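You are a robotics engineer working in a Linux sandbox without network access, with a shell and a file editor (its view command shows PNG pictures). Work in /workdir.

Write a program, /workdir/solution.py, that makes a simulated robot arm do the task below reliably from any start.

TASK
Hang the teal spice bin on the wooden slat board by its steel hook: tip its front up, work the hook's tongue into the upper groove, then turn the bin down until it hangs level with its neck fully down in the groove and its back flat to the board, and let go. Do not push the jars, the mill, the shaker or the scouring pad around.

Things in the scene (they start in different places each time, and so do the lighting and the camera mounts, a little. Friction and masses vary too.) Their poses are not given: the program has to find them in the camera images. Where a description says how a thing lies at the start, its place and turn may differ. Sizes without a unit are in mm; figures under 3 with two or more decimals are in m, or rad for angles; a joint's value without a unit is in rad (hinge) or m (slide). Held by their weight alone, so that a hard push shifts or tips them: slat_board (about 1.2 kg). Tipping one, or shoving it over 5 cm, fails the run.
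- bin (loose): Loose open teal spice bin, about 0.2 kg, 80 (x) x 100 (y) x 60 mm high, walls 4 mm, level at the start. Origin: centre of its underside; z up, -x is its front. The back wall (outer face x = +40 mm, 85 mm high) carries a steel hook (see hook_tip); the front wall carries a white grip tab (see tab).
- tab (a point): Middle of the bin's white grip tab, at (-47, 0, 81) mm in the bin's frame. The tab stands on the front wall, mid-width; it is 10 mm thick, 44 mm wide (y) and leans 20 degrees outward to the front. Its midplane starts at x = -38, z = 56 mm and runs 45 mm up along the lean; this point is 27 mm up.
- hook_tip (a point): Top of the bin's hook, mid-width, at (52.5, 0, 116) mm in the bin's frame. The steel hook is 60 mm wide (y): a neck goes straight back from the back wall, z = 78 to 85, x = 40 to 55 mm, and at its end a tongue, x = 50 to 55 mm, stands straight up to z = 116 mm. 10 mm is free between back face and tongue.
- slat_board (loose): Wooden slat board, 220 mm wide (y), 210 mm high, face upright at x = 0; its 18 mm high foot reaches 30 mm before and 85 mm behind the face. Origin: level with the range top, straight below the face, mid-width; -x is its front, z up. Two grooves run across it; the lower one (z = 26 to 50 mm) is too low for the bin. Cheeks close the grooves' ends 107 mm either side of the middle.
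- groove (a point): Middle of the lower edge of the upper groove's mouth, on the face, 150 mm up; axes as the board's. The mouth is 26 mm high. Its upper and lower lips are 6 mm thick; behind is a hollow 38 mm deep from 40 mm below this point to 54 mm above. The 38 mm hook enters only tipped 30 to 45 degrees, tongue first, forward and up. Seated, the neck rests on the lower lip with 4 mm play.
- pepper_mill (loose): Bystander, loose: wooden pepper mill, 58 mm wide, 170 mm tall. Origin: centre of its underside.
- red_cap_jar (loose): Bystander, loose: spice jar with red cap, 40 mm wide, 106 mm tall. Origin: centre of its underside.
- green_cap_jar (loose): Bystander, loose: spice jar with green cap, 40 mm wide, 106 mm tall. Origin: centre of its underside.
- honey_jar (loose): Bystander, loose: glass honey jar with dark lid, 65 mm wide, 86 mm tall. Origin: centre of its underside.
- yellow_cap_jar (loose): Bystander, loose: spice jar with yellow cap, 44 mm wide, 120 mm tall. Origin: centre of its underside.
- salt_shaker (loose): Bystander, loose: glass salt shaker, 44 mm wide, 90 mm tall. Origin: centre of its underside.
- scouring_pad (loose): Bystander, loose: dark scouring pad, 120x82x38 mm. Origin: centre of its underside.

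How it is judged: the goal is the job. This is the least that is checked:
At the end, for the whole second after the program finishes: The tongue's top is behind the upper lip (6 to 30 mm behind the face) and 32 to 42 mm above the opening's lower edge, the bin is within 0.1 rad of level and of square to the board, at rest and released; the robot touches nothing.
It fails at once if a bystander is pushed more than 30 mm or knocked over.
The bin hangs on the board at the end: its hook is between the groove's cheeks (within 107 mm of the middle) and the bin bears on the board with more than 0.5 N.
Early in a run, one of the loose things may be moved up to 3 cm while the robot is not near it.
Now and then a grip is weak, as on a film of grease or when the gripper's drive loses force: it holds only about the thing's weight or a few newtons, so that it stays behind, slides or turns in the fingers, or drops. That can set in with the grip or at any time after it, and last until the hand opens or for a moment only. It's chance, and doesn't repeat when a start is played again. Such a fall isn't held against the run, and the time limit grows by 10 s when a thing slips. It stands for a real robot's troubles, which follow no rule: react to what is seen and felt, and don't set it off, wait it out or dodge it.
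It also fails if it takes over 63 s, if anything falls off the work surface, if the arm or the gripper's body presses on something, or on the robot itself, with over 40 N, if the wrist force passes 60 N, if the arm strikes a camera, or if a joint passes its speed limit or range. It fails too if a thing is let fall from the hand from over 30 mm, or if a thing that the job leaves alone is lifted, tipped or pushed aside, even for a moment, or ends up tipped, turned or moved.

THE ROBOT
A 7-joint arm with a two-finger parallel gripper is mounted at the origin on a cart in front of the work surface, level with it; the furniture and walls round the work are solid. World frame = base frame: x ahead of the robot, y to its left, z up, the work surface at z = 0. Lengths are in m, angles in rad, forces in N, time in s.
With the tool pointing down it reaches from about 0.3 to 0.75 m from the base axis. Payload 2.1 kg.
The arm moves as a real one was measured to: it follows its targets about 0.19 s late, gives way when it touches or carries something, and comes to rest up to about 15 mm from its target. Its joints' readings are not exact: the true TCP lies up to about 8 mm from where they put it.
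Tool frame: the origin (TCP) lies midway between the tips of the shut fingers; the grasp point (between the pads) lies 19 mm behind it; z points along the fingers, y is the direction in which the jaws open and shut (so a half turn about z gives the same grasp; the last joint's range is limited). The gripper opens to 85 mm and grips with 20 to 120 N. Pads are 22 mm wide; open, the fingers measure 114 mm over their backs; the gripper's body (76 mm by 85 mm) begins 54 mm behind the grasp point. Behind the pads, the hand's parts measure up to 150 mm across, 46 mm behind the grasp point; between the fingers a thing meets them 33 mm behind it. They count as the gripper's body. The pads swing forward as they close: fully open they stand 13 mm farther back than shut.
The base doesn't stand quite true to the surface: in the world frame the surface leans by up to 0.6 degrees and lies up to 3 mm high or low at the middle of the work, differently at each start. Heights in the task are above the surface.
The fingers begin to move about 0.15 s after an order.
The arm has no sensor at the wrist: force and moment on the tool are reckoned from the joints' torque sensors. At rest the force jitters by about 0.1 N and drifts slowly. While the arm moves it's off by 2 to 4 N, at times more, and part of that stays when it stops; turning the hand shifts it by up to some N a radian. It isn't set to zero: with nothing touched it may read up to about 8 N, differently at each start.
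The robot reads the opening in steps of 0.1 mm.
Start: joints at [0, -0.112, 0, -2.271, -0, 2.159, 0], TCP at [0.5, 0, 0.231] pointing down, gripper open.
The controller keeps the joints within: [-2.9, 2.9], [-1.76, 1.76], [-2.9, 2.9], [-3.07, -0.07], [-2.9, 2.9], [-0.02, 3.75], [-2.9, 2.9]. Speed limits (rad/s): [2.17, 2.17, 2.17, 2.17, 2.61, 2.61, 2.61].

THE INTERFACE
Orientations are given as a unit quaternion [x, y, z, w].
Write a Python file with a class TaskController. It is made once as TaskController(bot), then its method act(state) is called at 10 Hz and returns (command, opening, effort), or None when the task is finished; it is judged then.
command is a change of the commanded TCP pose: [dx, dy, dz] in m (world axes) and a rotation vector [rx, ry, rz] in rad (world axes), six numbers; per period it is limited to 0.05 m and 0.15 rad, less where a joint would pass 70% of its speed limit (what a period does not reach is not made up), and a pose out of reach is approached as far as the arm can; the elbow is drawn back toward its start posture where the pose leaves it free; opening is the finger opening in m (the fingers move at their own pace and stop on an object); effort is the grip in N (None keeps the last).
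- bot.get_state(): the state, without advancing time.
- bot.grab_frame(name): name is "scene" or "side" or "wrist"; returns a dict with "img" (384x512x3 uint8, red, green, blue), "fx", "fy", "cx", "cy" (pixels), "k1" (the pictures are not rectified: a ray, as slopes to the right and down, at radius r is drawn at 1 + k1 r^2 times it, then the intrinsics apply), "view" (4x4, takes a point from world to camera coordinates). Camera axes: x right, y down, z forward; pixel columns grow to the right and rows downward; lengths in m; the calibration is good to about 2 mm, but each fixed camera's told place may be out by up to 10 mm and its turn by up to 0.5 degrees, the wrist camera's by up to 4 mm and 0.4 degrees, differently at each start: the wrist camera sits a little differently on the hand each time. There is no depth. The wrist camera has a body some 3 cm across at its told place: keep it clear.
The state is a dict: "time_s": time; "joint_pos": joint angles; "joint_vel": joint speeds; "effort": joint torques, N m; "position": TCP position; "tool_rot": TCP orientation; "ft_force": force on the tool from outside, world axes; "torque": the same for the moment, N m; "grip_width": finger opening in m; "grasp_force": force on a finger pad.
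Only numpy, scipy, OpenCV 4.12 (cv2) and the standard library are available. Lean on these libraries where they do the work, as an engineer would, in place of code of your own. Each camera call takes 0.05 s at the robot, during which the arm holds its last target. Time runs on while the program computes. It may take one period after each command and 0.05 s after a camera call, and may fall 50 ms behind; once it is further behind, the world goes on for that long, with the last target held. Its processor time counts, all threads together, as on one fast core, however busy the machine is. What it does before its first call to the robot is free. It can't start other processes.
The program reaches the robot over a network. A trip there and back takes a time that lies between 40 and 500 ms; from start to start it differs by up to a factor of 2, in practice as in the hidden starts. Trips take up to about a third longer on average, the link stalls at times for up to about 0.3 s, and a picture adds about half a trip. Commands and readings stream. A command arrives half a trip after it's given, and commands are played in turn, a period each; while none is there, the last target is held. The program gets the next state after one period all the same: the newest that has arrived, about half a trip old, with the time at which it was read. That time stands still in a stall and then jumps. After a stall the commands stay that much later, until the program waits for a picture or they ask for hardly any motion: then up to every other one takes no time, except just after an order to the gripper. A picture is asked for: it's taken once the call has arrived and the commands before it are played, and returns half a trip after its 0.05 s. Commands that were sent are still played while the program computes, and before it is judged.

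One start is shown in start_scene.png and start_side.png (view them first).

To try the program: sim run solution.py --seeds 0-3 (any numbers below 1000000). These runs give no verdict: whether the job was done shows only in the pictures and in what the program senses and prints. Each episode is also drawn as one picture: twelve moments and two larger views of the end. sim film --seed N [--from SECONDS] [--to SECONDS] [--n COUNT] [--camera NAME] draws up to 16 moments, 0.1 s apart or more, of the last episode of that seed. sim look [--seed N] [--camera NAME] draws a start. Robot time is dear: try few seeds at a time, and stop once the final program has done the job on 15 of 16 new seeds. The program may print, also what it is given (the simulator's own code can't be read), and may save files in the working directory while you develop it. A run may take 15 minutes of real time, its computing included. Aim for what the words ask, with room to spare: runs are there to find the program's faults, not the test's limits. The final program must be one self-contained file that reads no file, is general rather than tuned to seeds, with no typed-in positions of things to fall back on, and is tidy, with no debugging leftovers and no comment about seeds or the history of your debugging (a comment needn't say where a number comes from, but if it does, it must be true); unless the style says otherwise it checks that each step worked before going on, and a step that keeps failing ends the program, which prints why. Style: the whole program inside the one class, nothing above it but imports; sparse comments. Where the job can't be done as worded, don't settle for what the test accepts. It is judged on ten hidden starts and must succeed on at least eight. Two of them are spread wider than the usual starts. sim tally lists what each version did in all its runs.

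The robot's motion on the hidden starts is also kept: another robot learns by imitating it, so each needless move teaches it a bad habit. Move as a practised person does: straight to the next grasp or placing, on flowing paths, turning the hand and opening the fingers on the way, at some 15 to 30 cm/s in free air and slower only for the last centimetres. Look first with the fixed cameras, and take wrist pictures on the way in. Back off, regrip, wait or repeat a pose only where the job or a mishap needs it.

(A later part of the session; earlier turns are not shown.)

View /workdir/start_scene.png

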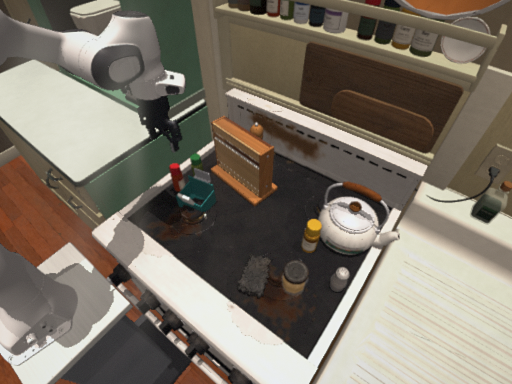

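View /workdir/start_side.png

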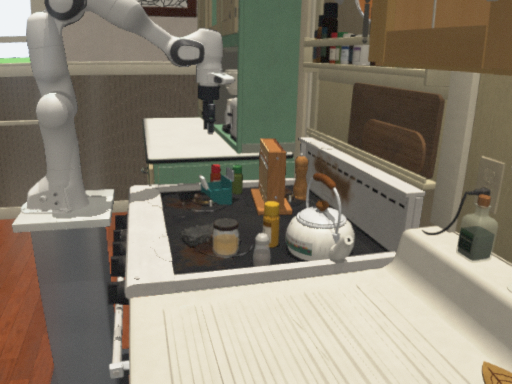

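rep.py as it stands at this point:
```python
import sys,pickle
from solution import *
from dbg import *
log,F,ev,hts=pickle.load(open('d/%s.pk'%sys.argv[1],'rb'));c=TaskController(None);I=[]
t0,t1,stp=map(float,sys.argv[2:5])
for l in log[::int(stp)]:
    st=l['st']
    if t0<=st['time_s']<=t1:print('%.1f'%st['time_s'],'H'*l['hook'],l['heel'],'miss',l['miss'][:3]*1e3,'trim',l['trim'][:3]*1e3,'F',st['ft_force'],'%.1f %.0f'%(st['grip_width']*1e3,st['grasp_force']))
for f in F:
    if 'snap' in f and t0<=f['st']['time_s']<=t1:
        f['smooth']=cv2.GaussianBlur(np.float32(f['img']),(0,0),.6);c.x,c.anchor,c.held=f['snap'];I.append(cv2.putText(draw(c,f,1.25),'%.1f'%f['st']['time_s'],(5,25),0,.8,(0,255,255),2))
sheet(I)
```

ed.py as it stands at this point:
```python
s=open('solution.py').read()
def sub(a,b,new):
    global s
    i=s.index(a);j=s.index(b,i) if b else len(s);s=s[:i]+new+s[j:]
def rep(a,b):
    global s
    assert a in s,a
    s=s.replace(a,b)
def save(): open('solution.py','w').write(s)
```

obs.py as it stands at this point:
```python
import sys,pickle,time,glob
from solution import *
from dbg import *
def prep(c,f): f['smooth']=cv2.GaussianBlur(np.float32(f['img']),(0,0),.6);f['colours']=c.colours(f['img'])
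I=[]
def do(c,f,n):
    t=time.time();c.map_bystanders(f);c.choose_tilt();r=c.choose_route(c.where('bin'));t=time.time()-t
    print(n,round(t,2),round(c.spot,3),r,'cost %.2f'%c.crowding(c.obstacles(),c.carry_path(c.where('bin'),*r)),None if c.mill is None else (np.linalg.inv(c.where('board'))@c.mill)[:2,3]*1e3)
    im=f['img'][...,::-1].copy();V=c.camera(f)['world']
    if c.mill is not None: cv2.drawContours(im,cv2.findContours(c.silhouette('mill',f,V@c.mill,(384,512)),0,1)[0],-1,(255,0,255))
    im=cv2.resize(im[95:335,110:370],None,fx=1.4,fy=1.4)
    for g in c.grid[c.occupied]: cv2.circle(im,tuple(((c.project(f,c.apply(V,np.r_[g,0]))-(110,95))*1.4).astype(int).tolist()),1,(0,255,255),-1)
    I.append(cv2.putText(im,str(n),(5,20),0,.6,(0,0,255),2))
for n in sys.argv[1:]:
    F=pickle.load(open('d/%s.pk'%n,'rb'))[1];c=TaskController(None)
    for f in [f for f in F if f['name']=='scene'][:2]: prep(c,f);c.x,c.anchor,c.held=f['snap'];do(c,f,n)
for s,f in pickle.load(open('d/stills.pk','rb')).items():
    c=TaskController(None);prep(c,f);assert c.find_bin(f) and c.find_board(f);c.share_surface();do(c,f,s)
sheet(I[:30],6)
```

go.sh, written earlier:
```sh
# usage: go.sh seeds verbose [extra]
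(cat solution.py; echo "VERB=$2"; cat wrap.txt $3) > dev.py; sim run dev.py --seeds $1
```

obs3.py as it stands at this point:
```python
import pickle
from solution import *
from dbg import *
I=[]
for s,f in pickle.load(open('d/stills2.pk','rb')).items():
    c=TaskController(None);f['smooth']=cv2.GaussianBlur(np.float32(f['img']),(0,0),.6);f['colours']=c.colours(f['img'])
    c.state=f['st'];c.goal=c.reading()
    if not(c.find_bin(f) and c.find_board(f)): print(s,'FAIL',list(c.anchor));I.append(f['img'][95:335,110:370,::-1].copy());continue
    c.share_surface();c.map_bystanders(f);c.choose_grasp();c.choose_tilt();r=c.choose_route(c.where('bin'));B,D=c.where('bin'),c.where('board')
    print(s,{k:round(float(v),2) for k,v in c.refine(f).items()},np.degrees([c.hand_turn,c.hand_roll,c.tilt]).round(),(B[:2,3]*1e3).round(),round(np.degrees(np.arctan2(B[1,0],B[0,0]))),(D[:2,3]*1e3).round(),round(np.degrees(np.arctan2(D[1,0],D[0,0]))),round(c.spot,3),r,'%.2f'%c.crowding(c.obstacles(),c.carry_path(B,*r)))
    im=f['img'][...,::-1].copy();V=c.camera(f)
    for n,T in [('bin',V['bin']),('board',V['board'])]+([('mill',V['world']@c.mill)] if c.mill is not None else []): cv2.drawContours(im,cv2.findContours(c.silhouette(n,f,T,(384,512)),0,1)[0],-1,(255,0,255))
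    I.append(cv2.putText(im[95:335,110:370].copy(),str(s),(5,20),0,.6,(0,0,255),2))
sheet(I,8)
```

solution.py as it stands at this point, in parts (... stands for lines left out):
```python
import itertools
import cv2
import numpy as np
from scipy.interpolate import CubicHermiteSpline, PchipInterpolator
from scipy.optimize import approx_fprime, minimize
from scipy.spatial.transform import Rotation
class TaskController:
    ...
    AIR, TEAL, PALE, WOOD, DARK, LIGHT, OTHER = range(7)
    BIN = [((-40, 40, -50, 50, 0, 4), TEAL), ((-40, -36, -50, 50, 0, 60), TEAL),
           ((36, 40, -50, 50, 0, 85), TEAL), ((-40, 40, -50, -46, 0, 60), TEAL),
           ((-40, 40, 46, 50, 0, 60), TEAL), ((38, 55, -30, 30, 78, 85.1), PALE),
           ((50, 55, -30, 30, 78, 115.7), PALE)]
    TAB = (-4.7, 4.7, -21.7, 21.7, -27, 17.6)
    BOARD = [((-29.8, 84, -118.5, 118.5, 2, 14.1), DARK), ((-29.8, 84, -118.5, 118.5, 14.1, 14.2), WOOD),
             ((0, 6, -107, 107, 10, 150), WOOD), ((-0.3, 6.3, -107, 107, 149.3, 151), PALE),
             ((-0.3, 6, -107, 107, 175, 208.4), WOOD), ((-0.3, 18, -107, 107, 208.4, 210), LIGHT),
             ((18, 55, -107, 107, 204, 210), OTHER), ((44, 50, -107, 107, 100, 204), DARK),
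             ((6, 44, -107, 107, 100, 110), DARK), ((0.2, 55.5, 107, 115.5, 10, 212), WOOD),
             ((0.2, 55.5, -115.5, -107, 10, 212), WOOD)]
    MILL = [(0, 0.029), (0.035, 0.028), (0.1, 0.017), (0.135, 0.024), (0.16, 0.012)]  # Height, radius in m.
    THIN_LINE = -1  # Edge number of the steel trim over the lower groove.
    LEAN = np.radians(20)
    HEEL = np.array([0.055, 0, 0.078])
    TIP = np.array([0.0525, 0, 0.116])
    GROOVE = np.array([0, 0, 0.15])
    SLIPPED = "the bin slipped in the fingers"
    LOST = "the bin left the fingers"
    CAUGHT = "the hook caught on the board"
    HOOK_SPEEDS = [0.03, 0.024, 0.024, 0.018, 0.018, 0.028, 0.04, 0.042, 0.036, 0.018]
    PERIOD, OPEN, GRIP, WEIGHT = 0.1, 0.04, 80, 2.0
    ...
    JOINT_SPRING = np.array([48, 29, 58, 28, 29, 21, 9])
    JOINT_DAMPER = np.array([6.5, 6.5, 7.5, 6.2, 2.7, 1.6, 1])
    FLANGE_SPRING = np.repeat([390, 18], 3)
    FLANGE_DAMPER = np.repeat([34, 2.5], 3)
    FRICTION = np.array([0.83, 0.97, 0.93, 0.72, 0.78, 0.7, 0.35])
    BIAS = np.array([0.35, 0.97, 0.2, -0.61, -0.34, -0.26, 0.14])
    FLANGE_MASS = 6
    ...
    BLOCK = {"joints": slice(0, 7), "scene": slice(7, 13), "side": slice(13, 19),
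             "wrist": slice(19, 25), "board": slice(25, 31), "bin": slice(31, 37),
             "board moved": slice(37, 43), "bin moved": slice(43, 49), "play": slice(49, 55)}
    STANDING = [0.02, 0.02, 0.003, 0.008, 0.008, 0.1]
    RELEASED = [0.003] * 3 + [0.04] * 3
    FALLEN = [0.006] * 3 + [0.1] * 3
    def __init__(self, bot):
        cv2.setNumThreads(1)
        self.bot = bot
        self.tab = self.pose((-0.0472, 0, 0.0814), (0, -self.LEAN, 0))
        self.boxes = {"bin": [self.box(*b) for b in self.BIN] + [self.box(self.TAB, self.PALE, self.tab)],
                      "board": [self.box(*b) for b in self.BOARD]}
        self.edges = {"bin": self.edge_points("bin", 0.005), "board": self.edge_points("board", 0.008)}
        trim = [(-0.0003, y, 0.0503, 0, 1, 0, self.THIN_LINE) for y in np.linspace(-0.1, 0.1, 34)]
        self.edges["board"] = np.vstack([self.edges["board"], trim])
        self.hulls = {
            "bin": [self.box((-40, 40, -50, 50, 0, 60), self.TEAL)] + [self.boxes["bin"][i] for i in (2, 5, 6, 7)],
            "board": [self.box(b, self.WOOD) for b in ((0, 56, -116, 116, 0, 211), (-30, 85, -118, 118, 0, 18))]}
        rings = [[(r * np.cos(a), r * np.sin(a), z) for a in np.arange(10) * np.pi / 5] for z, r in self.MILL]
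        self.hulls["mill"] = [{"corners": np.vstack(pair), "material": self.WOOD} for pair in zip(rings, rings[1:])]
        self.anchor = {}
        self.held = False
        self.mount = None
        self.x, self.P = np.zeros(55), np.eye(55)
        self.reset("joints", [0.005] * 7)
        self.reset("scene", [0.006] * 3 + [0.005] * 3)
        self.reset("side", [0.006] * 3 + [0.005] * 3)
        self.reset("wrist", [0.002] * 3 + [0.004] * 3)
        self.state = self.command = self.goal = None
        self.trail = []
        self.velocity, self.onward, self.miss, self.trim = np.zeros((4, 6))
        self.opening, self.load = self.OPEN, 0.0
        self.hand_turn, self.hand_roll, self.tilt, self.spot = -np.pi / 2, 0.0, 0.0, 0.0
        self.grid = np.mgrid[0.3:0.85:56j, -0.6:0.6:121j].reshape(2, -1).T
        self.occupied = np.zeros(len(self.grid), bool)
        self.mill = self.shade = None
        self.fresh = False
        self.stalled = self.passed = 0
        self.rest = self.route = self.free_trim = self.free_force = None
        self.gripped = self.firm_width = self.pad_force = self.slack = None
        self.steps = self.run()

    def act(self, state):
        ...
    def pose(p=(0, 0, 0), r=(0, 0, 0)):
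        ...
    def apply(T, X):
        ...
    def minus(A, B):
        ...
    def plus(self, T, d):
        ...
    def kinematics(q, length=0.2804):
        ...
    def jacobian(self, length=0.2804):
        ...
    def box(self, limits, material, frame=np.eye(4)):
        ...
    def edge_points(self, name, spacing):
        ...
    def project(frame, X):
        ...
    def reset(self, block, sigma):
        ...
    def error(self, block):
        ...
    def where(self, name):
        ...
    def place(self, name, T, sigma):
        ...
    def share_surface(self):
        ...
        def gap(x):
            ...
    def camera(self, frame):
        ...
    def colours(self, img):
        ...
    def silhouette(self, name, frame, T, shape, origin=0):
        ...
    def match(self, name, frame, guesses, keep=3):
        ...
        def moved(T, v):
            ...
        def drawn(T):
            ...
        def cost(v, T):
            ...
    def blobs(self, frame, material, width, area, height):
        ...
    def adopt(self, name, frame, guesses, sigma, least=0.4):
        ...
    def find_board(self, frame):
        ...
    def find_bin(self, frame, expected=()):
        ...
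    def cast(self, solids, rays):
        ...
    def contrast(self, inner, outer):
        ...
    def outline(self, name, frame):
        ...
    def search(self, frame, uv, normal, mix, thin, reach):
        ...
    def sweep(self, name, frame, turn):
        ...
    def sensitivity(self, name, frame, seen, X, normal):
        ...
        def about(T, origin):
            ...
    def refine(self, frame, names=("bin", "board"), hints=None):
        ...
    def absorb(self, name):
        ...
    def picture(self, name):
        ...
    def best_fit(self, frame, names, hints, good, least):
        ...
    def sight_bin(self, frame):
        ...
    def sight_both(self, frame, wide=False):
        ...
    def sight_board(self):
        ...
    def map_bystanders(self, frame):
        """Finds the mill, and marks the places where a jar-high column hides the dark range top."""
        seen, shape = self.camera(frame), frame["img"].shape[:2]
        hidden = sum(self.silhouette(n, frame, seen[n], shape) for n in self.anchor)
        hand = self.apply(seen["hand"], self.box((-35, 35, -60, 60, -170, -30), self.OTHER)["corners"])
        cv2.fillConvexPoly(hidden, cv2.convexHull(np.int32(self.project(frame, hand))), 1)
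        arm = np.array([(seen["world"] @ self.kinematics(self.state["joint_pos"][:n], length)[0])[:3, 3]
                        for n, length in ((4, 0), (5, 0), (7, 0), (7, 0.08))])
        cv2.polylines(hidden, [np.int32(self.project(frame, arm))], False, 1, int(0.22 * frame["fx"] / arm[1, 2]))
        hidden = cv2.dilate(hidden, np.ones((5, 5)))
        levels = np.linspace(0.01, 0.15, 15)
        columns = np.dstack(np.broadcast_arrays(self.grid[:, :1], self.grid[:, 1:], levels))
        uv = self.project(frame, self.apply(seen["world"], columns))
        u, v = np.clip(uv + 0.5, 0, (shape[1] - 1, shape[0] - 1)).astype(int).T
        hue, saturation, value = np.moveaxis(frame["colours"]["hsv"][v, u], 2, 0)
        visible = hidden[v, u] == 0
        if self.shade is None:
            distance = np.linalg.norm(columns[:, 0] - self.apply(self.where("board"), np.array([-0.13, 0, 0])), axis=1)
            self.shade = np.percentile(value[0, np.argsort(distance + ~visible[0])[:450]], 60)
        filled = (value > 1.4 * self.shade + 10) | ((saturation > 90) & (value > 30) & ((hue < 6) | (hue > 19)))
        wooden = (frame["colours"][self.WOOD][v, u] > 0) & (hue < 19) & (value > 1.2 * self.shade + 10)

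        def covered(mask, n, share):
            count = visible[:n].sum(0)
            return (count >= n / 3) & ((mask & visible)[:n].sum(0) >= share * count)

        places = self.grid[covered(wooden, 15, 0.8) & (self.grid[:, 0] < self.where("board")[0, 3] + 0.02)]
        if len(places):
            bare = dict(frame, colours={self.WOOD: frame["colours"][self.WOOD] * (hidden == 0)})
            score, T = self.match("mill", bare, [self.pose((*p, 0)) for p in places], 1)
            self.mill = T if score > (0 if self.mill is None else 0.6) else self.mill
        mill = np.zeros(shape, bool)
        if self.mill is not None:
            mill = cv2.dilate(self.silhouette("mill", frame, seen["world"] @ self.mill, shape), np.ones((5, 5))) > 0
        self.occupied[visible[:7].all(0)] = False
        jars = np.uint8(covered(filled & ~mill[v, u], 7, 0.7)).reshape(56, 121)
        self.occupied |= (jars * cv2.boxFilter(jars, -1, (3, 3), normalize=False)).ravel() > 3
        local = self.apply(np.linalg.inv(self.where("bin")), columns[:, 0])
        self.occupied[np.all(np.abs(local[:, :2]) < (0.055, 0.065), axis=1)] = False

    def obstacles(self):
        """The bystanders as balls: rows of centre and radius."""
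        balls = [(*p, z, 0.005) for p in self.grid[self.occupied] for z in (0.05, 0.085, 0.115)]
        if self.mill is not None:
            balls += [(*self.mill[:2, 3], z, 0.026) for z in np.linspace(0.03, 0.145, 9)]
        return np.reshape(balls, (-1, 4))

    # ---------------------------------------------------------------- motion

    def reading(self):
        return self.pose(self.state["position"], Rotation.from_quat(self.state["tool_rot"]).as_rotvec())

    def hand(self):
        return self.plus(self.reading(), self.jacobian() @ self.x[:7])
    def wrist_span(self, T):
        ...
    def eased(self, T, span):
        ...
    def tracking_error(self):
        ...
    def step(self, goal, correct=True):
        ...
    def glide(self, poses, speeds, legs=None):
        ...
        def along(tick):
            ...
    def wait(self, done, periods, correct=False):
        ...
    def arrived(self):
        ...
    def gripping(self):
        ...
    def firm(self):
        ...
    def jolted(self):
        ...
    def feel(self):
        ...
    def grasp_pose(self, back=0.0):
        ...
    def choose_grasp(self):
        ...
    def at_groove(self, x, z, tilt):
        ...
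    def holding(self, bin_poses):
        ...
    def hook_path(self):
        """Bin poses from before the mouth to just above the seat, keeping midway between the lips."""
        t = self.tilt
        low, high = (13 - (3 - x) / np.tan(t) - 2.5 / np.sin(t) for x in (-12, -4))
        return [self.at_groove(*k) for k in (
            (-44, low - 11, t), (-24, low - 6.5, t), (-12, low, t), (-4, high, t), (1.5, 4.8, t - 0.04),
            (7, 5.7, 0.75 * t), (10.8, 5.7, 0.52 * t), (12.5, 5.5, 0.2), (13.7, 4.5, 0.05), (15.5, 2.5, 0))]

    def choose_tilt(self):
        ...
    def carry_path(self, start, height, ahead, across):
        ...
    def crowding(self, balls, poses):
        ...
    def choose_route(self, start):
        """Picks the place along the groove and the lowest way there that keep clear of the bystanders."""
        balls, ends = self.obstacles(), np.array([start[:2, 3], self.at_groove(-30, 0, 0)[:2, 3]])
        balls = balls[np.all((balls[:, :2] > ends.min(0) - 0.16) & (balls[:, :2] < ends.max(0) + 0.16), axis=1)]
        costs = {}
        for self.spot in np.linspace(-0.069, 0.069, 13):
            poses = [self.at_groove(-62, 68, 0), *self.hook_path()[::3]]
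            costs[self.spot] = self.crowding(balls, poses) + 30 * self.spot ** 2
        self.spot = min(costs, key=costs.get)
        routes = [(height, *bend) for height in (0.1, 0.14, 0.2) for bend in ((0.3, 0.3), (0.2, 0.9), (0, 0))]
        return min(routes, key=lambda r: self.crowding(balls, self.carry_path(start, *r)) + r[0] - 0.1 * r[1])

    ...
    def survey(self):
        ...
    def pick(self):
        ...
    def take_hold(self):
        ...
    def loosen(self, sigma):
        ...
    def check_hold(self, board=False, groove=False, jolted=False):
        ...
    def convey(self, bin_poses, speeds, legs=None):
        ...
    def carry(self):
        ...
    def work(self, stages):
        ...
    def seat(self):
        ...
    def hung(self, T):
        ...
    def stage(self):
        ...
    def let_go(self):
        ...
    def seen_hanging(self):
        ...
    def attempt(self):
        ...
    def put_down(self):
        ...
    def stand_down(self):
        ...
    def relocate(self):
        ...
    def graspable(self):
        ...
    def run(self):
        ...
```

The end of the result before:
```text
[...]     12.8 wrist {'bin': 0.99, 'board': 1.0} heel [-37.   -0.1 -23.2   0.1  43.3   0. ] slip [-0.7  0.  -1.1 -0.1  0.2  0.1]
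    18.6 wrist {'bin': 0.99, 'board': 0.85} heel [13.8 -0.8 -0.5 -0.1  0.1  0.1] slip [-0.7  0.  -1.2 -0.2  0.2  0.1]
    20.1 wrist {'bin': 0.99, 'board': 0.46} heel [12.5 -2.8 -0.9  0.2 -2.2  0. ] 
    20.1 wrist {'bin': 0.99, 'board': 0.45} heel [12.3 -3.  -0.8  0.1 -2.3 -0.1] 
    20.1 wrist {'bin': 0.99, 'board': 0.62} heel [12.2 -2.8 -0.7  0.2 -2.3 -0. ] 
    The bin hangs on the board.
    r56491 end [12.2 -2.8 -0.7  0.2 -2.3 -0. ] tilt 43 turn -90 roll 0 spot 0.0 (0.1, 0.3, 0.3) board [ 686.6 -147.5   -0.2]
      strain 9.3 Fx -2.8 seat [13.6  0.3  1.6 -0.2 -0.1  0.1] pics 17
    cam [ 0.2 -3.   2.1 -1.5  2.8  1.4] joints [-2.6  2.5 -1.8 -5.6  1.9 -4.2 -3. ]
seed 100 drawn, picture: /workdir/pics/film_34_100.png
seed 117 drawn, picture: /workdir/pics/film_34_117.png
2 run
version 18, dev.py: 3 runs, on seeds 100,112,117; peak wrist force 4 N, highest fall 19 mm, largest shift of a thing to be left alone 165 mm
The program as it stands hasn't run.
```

```bash
cd /workdir && export OMP_NUM_THREADS=1; python3 rep.py r56491 4.3 7.5 1; python3 rep.py r57043 0 17 1000
```

View /workdir/t.png

```text
4.6  [-43.4  70.9 -75.5   0.2  -1.2  -6.8] miss [ 0.8 -0.   0.1] trim [-0.  -0.1  0.5] F [-5.9 -0.8 -0.5] 9.0 79
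4.9  [-45.3  63.7 -67.4  -0.   -1.3  -6.7] miss [ 0.8 -0.   0.1] trim [-0.  -0.1  0.5] F [-7.2  1.4 -3.2] 9.6 32
5.3  [-44.5  63.8 -63.9   0.   -1.4  -6.7] miss [-3.3  1.3 -8.2] trim [-0.5  0.1 -0.1] F [-6.8  1.1 -6.2] 9.0 81
5.4  [-44.4  64.1 -63.2   0.1  -1.4  -6.7] miss [-3.3  1.1 -8.9] trim [-1.   0.3 -0.7] F [-5.   0.9 -5.6] 9.0 81
5.5  [-47.2  65.4 -66.9   0.1  -0.9  -6.6] miss [-1.2  1.3 -6.6] trim [-1.2  0.5 -1.3] F [-5.3  1.6 -3.2] 9.0 81
5.6  [-49.9  66.4 -71.3   0.1  -0.5  -6.6] miss [ 1.   0.4 -3.1] trim [-1.2  0.5 -1.3] F [-8.4  2.5  4.3] 9.0 83
5.7  [-49.2  66.3 -70.7   0.   -0.6  -6.6] miss [ 0.3  0.4 -3.7] trim [-1.2  0.5 -1.3] F [-6.   1.4 -0.9] 9.0 82
5.8  [-48.8  66.4 -70.7   0.   -0.7  -6.6] miss [ 0.   0.3 -3.6] trim [-1.2  0.5 -1.3] F [-6.3  1.4  0.3] 9.0 82
5.9  [-48.9  66.4 -70.8   0.   -0.7  -6.6] miss [ 0.1  0.3 -3.6] trim [-1.2  0.5 -1.3] F [-6.2  1.9 -0.1] 9.0 82
6.0  [-48.9  66.4 -70.8   0.   -0.7  -6.6] miss [ 0.1  0.3 -3.5] trim [-1.2  0.5 -1.3] F [-6.3  1.8 -0.1] 9.0 82
6.1  [-48.9  66.4 -70.8   0.   -0.7  -6.6] miss [ 0.1  0.3 -3.6] trim [-1.2  0.5 -1.3] F [-6.   1.6 -0.2] 9.0 82
6.2  [-48.9  66.4 -70.8   0.   -0.7  -6.6] miss [ 0.   0.4 -3.6] trim [-1.2  0.5 -1.3] F [-6.1  1.6 -0.4] 9.0 82
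6.3  [-48.9  66.4 -70.8   0.   -0.7  -6.6] miss [ 0.1  0.4 -3.3] trim [-1.2  0.5 -1.3] F [-6.1  1.4 -0.6] 16.1 0
6.4  [-48.9  66.4 -70.8   0.   -0.7  -6.6] miss [ 0.4  0.3 -2.8] trim [-1.1  0.5 -1.6] F [-6.2  1.6 -0.8] 31.0 0
6.5  [-48.9  66.4 -70.8   0.   -0.7  -6.6] miss [ 0.1  0.3 -1.3] trim [-1.1  0.6 -1.7] F [-6.2  1.6 -1. ] 39.9 0
6.6  [-48.9  66.4 -70.8   0.   -0.7  -6.6] miss [-0.3  0.4 -0.1] trim [-1.1  0.6 -1.8] F [-6.4  1.8 -0.8] 40.0 0
6.7  [-48.9  66.4 -70.8   0.   -0.7  -6.6] miss [-0.7  0.1 -0.1] trim [-1.2  0.6 -1.8] F [-5.9  1.4 -1.9] 40.0 0
6.8  [-48.9  66.4 -70.8   0.   -0.7  -6.6] miss [-2.3 -1.4  2.6] trim [-1.3  0.5 -1.6] F [-5.2  1.6 -4.1] 40.0 0
6.9  [-48.9  66.4 -70.8   0.   -0.7  -6.6] miss [-3.2 -1.8  2.7] trim [-1.5  0.4 -1.5] F [-5.9  1.5 -3.8] 40.0 0
7.0  [-48.9  66.4 -70.8   0.   -0.7  -6.6] miss [-2.6 -1.4 -0.6] trim [-1.7  0.3 -1.5] F [-6.4  2.2 -4. ] 40.0 0
7.1  [-48.9  66.4 -70.8   0.   -0.7  -6.6] miss [-2.5 -1.2 -0.8] trim [-2.   0.1 -1.6] F [-6.7  2.2 -3.1] 40.0 0
7.2  [-48.9  66.4 -70.8   0.   -0.7  -6.6] miss [-1.6 -1.3 -0.7] trim [-2.   0.1 -1.6] F [-6.2  0.8 -2.6] 40.0 0
7.3  [-48.   66.  -73.1  -0.3  -0.9  -6.8] miss [-1.6 -1.3 -0.7] trim [-2.   0.1 -1.6] F [-6.2  2.  -2.1] 40.0 0
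0.0  [ -52.5 -129.3  -71.6   -0.3   -0.2    8.8] miss [0. 0. 0.] trim [0. 0. 0.] F [ 1.9 -2.8 -1.7] 85.3 0
```

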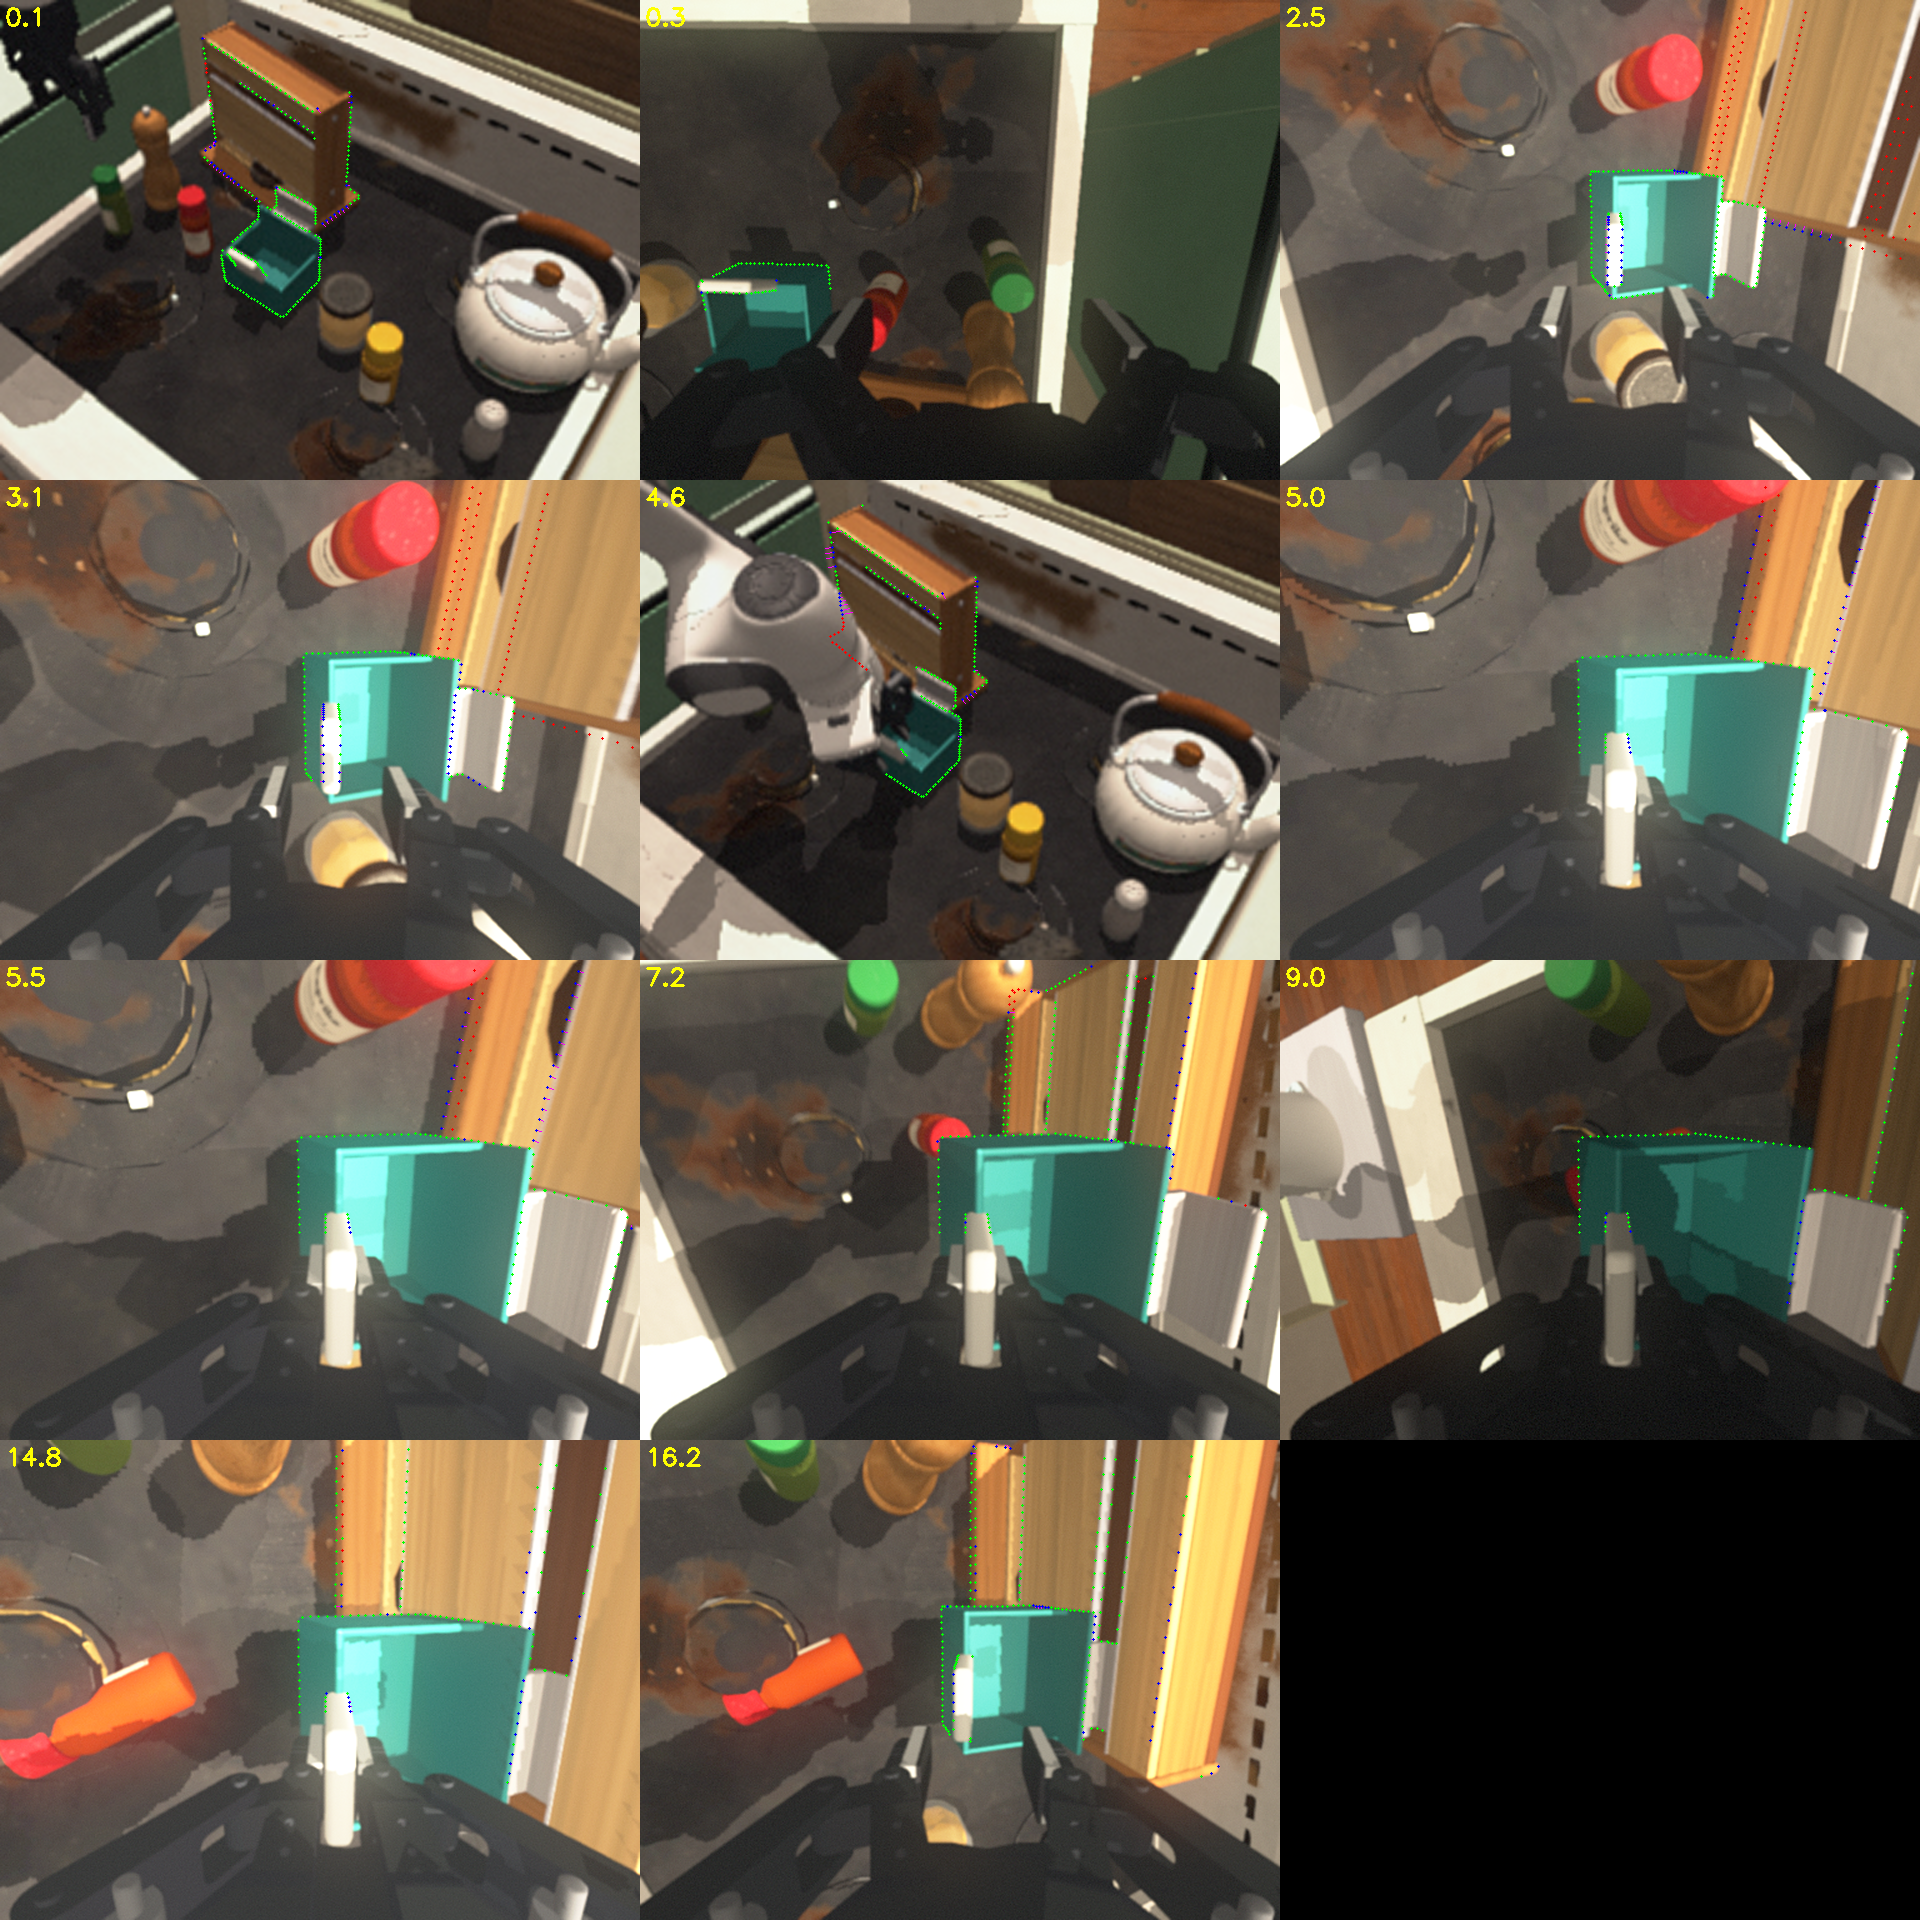

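```bash
cd /workdir && export OMP_NUM_THREADS=1; cat > t10.py <<'E'
import pickle
from solution import *
np.set_printoptions(precision=1,suppress=True,linewidth=200)
log,F,ev,occ=pickle.load(open('d/r57043.pk','rb'));c=TaskController(None)
for f in F: f['smooth']=cv2.GaussianBlur(np.float32(f['img']),(0,0),.6);f['colours']=c.colours(f['img'])
c.x,c.anchor,c.held=F[7]['snap']
for i in (0,2,3):
    f=F[i];h=f['colours']['hsv'];m=np.uint8(((h[...,0]>172)|(h[...,0]<2))&(h[...,1]>140)&(h[...,2]>(200 if i else 130)));m=cv2.morphologyEx(m,cv2.MORPH_OPEN,np.ones((3,3)))
    n,l,st,ce=cv2.connectedComponentsWithStats(m);E=np.linalg.inv(c.camera(f)['board'])
    for k in range(1,n):
        p=cv2.undistortPoints(ce[k][None,None],np.array([[f['fx'],0,f['cx']],[0,f['fy'],f['cy']],[0,0,1]]),np.array([f['k1'],0,0,0]))[0,0]
        r=E[:3,:3]@np.r_[p,1];t=(.1-E[2,3])/r[2]
        if 0<t<1.5:print(i,st[k,4],(E[:3,3]+r*t)*1e3,st[k,2:4]*t/f['fx']*1e3)
c.x,c.anchor,c.held=F[0]['snap'];c.state=F[0]['st'];c.map_bystanders(F[0]);c.x,c.anchor,c.held=F[4]['snap'];c.state=F[4]['st'];c.map_bystanders(F[4])
B=np.linalg.inv(c.where('board'));print('mill',(B@c.mill)[:2,3]*1e3)
G=c.apply(B,np.c_[c.grid,c.grid[:,0]*0][c.occupied])[:,:2]*1e3;print(G[(abs(G[:,1])<150)&(G[:,0]>-200)].round().T)
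c.choose_tilt();b=c.obstacles()
for c.spot in np.linspace(-.075,.075,11):print(round(c.spot,3),c.crowding(b,[c.at_groove(-62,68,0),*c.hook_path()[::3]]))
for T in c.hook_path(): print((c.apply(B@T,np.array([[-.04,0,0],[.04,0,0],[-.04,0,.06]]))[:,::2]*1e3).ravel())
E
python3 t10.py
```

```text
0 69 [-122.1  -31.9  100. ] [32.6 29.4]
2 1843 [-123.  -33.  100.] [34.4 41.5]
3 3286 [-126.7  -33.3  100. ] [40.3 43.4]
mill [-558.9  198.1]
[[-189. -191. -200. -179. -181. -183. -186. -190. -192. -194. -149. -171. -173. -175. -177. -178. -180. -182. -138. -139. -141. -163. -165. -167. -169. -170. -172. -174. -176. -128. -130. -131.
  -133. -135. -157. -159. -161. -162. -164. -166. -120. -122. -123. -125. -127. -151. -152. -154. -156. -112. -114. -115. -117. -143. -144. -104. -106. -107. -109. -131. -133.  -96.  -98.  -99.
  -121. -123. -125.  -88.  -90.  -91. -113. -115.  -80.  -82.  -83.  -72.  -73.  -13.   -3.    7.]
 [  51.   61.  110.   53.   63.   73.   92.  112.  122.  132.  -53.   65.   75.   84.   94.  104.  114.  124.  -61.  -51.  -42.   76.   86.   96.  106.  116.  126.  135.  145.  -59.  -50.  -40.
   -30.  -20.   98.  108.  118.  127.  137.  147.  -48.  -38.  -28.  -18.   -8.  119.  129.  139.  149.  -36.  -26.  -16.   -7.  131.  141.  -24.  -15.   -5.    5.  123.  133.  -13.   -3.    7.
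   125.  135.  145.   -1.    9.   18.  136.  146.   10.   20.   30.   22.   32.  145.  147.  148.]]
-0.075 6.910024257546016
-0.06 8.384667587632272
-0.045 8.835202586703312
-0.03 9.502492721418022
-0.015 10.434368245372855
0.0 10.9457162772466
0.015 10.945716277246575
0.03 10.945716277246568
0.045 9.567558534077568
0.06 9.021744671217117
0.075 6.962542772989079
[-166.7  140.  -108.2   85.4 -125.8  183.9]
[-146.7  144.5  -88.2   89.9 -105.8  188.4]
[-134.7  151.   -76.2   96.4  -93.8  194.9]
[-126.7  159.6  -68.2  105.   -85.8  203.5]
[-121.4  157.6  -60.7  105.5  -82.3  203.1]
[-115.   140.4  -47.3   97.7  -82.9  191.2]
[-106.7  119.7  -32.7   89.3  -83.9  175.2]
[-96.1  97.9 -17.7  82.  -84.2 156.7]
[-85.1  81.3  -5.2  77.3 -82.1 141.3]
[-79.5  74.5   0.5  74.5 -79.5 134.5]
```

```bash
cd /workdir && export OMP_NUM_THREADS=1; python3 - <<'E'
from ed import *
sub("        if self.shade is None:","        filled = (value",'''        distance = np.linalg.norm(columns[:, 0] - self.apply(self.where("board"), np.array([-0.13, 0, 0])), axis=1)
        if self.shade is None:
            self.shade = np.percentile(value[0, np.argsort(distance + ~visible[0])[:450]], 60)
''')
sub("        places = self.grid[covered","    # ---------------------------------------------------------------- motion",'''        if self.mill is None:
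            near = (distance < 0.3) & (self.grid[:, 0] < self.where("board")[0, 3] + 0.02)
        else:
            near = np.linalg.norm(self.grid - self.mill[:2, 3], axis=1) < 0.045
        if guesses := [self.pose(p) for p in columns[covered(wooden, 15, 0.8) & near, 0]]:
            bare = dict(frame, colours={self.WOOD: frame["colours"][self.WOOD] * (hidden == 0)})
            score, T = self.match("mill", bare, guesses, 1)
            self.mill = T if score > (0 if self.mill is None else 0.6) else self.mill
        mill = np.zeros(shape, bool)
        if self.mill is not None:
            mill = cv2.dilate(self.silhouette("mill", frame, seen["world"] @ self.mill, shape), np.ones((5, 5))) > 0

        jars = np.uint8(covered(filled & ~mill[v, u], 7, 0.7)).reshape(56, 121)
        jars = (jars * cv2.boxFilter(jars, -1, (3, 3), normalize=False)).ravel() > 3
        tops = np.clip((levels[:, None] * (filled | ~visible))[:12].max(0) + 0.005, 0.08, 0.12)
        clear_view = visible[:12].all(0)
        self.heights = np.where(clear_view | (self.heights == 0), jars * tops, self.heights)
        local = self.apply(np.linalg.inv(self.where("bin")), columns[:, 0])
        self.heights[np.all(np.abs(local[:, :2]) < (0.055, 0.065), axis=1)] = 0

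    def obstacles(self):
        """The bystanders as balls: rows of centre and radius."""
        balls = [(*p, top - down, 0.005) for p, top in zip(self.grid, self.heights) if top
                 for down in (0.005, 0.03, 0.06)]
        if self.mill is not None:
            balls += [(*self.mill[:2, 3], z, 0.025) for z in np.linspace(0.03, 0.145, 9)]
        return np.reshape(balls, (-1, 4))

''')
rep("self.occupied = np.zeros(len(self.grid), bool)","self.heights = np.zeros(len(self.grid))")
rep('"""Finds the mill, and marks the places where a jar-high column hides the dark range top."""','"""Finds the mill, and how high a jar may stand at each place, from what hides the dark range top."""')
save()
E
sed -i 's/c.occupied/(c.heights>0)/g' t10.py obs.py t8.py; sed -i 's/s.occupied/s.heights/' wrap.txt
sed -i 's/np.c_\[c.grid,c.grid\[:,0\]\*0\]\[(c.heights>0)\])\[:,:2\]/np.c_[c.grid,c.heights][c.heights>0])/;s/G\[:,0\]>-200/G[:,0]>-160/' t10.py; python3 t10.py | head -22; python3 obs.py r56666 | grep -v '0.0 (0.1, 0.3, 0.3) cost 0.00'; python3 obs3.py | grep -v '0.0 (0.1, 0.3, 0.3) 0.00'
```

```text
0 69 [-122.1  -31.9  100. ] [32.6 29.4]
2 1843 [-123.  -33.  100.] [34.4 41.5]
3 3286 [-126.7  -33.3  100. ] [40.3 43.4]
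mill [-98.2  82.5]
[[-150. -138. -140. -142. -128. -130. -132. -133. -135. -157. -159. -120. -122. -124. -125. -127. -151. -153. -155. -156. -112. -114. -116. -117. -143. -145. -104. -106. -108. -109. -131. -133.
   -96.  -98. -100. -121. -123. -125.  -88.  -90.  -92. -113. -115.  -80.  -82.  -84.  -72.  -74.  -13.   -3.    6.]
 [ -53.  -61.  -51.  -42.  -59.  -50.  -40.  -30.  -20.   98.  108.  -48.  -38.  -28.  -18.   -8.  119.  129.  139.  149.  -36.  -26.  -16.   -7.  131.  141.  -24.  -15.   -5.    5.  123.  133.
   -13.   -3.    7.  125.  135.  144.   -1.    9.   18.  136.  146.   10.   20.   30.   22.   32.  145.  147.  148.]
 [ 119.  119.  119.  119.  120.  120.  120.  120.  120.   94.   94.  120.  120.  120.  120.  105.   84.   84.  119.  119.  120.  120.  115.  105.   80.  120.  115.  115.  105.   95.   80.   80.
   105.   95.   95.   80.   80.  120.  120.   85.   80.   80.  120.  120.   80.   80.  120.   80.   80.   80.   80.]]
-0.075 6.762605223642104
-0.06 7.885579990389292
-0.045 8.832844348279782
-0.03 9.349440663303659
-0.015 10.092880801881133
0.0 10.368852192957377
0.015 9.872444401492722
0.03 11.146177151412353
0.045 16.172188163504696
0.06 20.44804718716704
0.075 22.291712004388547
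[-166.7  140.  -108.2   85.4 -125.8  183.9]
100 {'bin': 1.0, 'board': 0.89} [-90.   0.  43.] [ 590. -206.] -2 [724. -88.] -10 -0.069 (0.2, 0, 0) 1.47
101 {'bin': 0.96, 'board': 0.96} [-90.  18.  43.] [ 488. -232.] -33 [705. -97.] 2 -0.069 (0.1, 0.3, 0.3) 0.00
102 {'bin': 1.0, 'board': 0.74} [-90.   0.  43.] [ 570. -293.] -20 [673. -94.] -5 -0.011 (0.1, 0.3, 0.3) 0.00
103 {'bin': 0.98, 'board': 0.96} [-90.   6.  43.] [551. -94.] 0 [ 675. -247.] -7 0.0 (0.1, 0.3, 0.3) 0.02
106 {'bin': 1.0, 'board': 0.71} [-90.   0.  43.] [ 541. -190.] -18 [ 674. -178.] -2 -0.023 (0.1, 0.2, 0.9) 0.15
107 {'bin': 0.97, 'board': 0.79} [-90.   0.  43.] [ 491. -343.] 16 [ 681. -254.] 7 0.0 (0.1, 0.2, 0.9) 0.05
109 {'bin': 0.98, 'board': 0.92} [-90.   0.  43.] [ 547. -338.] -13 [ 697. -170.] -4 0.0 (0.1, 0.3, 0.3) 0.21
111 {'bin': 0.94, 'board': 0.68} [-90.   0.  43.] [ 538. -312.] 1 [ 683. -235.] 5 0.0 (0.1, 0.3, 0.3) 0.15
112 FAIL []
116 {'bin': 0.99, 'board': 0.91} [-90.   0.  43.] [ 565. -238.] -11 [ 698. -173.] 11 0.0 (0.1, 0.2, 0.9) 0.20
117 {'bin': 1.0, 'board': 0.61} [-90.   0.  43.] [568. -90.] 0 [ 681. -135.] 8 0.0 (0.1, 0.2, 0.9) 0.31
129 {'bin': 0.98, 'board': 0.85} [-90.   0.  43.] [560. -66.] -2 [690. -93.] 10 0.0 (0.1, 0.3, 0.3) 0.01
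131 {'bin': 0.93, 'board': 0.83} [-90.   6.  43.] [ 444. -343.] -25 [ 705. -174.] 1 0.0 (0.1, 0.3, 0.3) 0.01
Traceback (most recent call last):
  File "/workdir/obs.py", line 16, in <module>
    for f in [f for f in F if f['name']=='scene'][:2]: prep(c,f);c.x,c.anchor,c.held=f['snap'];do(c,f,n)
                                                                                               ~~^^^^^^^
  File "/workdir/obs.py", line 7, in do
    t=time.time();c.map_bystanders(f);c.choose_tilt();r=c.choose_route(c.where('bin'));t=time.time()-t
                  ~~~~~~~~~~~~~~~~^^^
  File "/workdir/solution.py", line 517, in map_bystanders
    arm = np.array([(seen["world"] @ self.kinematics(self.state["joint_pos"][:n], length)[0])[:3, 3]
                                                     ~~~~~~~~~~^^^^^^^^^^^^^
TypeError: 'NoneType' object is not subscriptable
```

```bash
cd /workdir && export OMP_NUM_THREADS=1; python3 - <<'E'
from ed import *
rep('''        return [self.at_groove(*k) for k in (
            (-44, low - 11, t), (-24, low - 6.5, t), (-12, low, t), (-4, high, t), (1.5, 4.8, t - 0.04),
            (7, 5.7, 0.75 * t), (10.8, 5.7, 0.52 * t), (12.5, 5.5, 0.2), (13.7, 4.5, 0.05), (15.5, 2.5, 0))]
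''','''        entry = [(-44, low - 11, t), (-24, low - 6.5, t)]
        if self.from_above:
            entry = [(-38, low + 16, t), (-24, low - 4.5, t)]
        return [self.at_groove(*k) for k in (
            *entry, (-12, low, t), (-4, high, t), (1.5, 4.8, t - 0.04), (7, 5.7, 0.75 * t),
            (10.8, 5.7, 0.52 * t), (12.5, 5.5, 0.2), (13.7, 4.5, 0.05), (15.5, 2.5, 0))]
''')
rep('''        for self.spot in np.linspace(-0.069, 0.069, 13):
            poses = [self.at_groove(-62, 68, 0), *self.hook_path()[::3]]
            costs[self.spot] = self.crowding(balls, poses) + 30 * self.spot ** 2
        self.spot = min(costs, key=costs.get)
''','''        for way in itertools.product(np.linspace(-0.069, 0.069, 13), (False, True)):
            self.spot, self.from_above = way
            path = self.hook_path()
            poses = [self.at_groove(-62, 68, 0)] + [path[i] for i in (0, 1, 3, 6, 9)]
            costs[way] = self.crowding(balls, poses) + 30 * self.spot ** 2 + 0.8 * self.from_above
        self.spot, self.from_above = min(costs, key=costs.get)
''')
rep("        self.fresh = False\n","        self.fresh = self.from_above = False\n")
save()
E
sed -i "s/    t=time.time();c.map_bystanders/    c.state=f['st'];t=time.time();c.map_bystanders/;s/round(c.spot,3),r/c.from_above,round(c.spot,3),r/" obs.py obs3.py;  python3 obs.py r56666 | grep -v 'False 0.0 (0.1, 0.3, 0.3)'; python3 obs3.py | grep -v 'False 0.0 (0.1, 0.3, 0.3)'; sed -i "s/'spot', round/'above', s.from_above, 'spot', round/" wrap.txt; sh go.sh 100 0; sim tally | tail -2
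```

```text
r56666 0.06 False -0.069 (0.2, 0, 0) cost 1.09 [-113.1    4.6]
r56666 0.06 False -0.069 (0.2, 0, 0) cost 0.85 [-120.8    9. ]
4 0.06 False -0.069 (0.2, 0, 0) cost 0.89 [-115.     7.2]
10 0.08 False -0.023 (0.1, 0.3, 0.3) cost 0.00 [-93.6  93.5]
32 0.05 False -0.011 (0.1, 0.2, 0.9) cost 0.01 [-56.8 198.2]
33 0.08 False -0.069 (0.1, 0.3, 0.3) cost 0.00 [-63.1 170.1]
100 {'bin': 1.0, 'board': 0.89} [-90.   0.  43.] [ 590. -206.] -2 [724. -88.] -10 True -0.069 (0.2, 0, 0) 0.70
101 {'bin': 0.96, 'board': 0.96} [-90.  18.  43.] [ 488. -232.] -33 [705. -97.] 2 False -0.069 (0.1, 0.3, 0.3) 0.00
102 {'bin': 1.0, 'board': 0.74} [-90.   0.  43.] [ 570. -293.] -20 [673. -94.] -5 False -0.011 (0.1, 0.3, 0.3) 0.00
106 {'bin': 1.0, 'board': 0.71} [-90.   0.  43.] [ 541. -190.] -18 [ 674. -178.] -2 False -0.023 (0.1, 0.2, 0.9) 0.15
107 {'bin': 0.97, 'board': 0.79} [-90.   0.  43.] [ 491. -343.] 16 [ 681. -254.] 7 False 0.0 (0.1, 0.2, 0.9) 0.05
112 FAIL []
116 {'bin': 0.99, 'board': 0.91} [-90.   0.  43.] [ 565. -238.] -11 [ 698. -173.] 11 False 0.0 (0.1, 0.2, 0.9) 0.20
117 {'bin': 1.0, 'board': 0.61} [-90.   0.  43.] [568. -90.] 0 [ 681. -135.] 8 False 0.0 (0.1, 0.2, 0.9) 0.31
seed 100: ran (17.91 s, 0.26 s of it while the program computed)
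  peaks (forces smoothed over 0.04 s; joint_speed as a share of its limit): {'wrist_N': 4.59, 'joint_speed': 0.62}
  printed:
    At 5.3 s the bin shifted in the fingers but is held firmly.
    The bin hangs on the board.
    r57043 end [ 12.6 -70.3  -0.4  -0.1  -1.5  -0.6] tilt 43 turn -90 roll 0 above True spot -0.069 (0.2, 0, 0) board [706.  -79.8   1.1]
      strain 9.3 Fx -2.2 seat [ 12.7 -70.1   2.5   0.1  -0.1  -0. ] pics 12
seed 100 drawn, picture: /workdir/pics/film_35_100.png
1 run
version 19, dev.py: 1 runs, on seeds 100; peak wrist force 5 N, highest fall 0 mm, largest shift of a thing to be left alone 1 mm
The program as it stands hasn't run.
```

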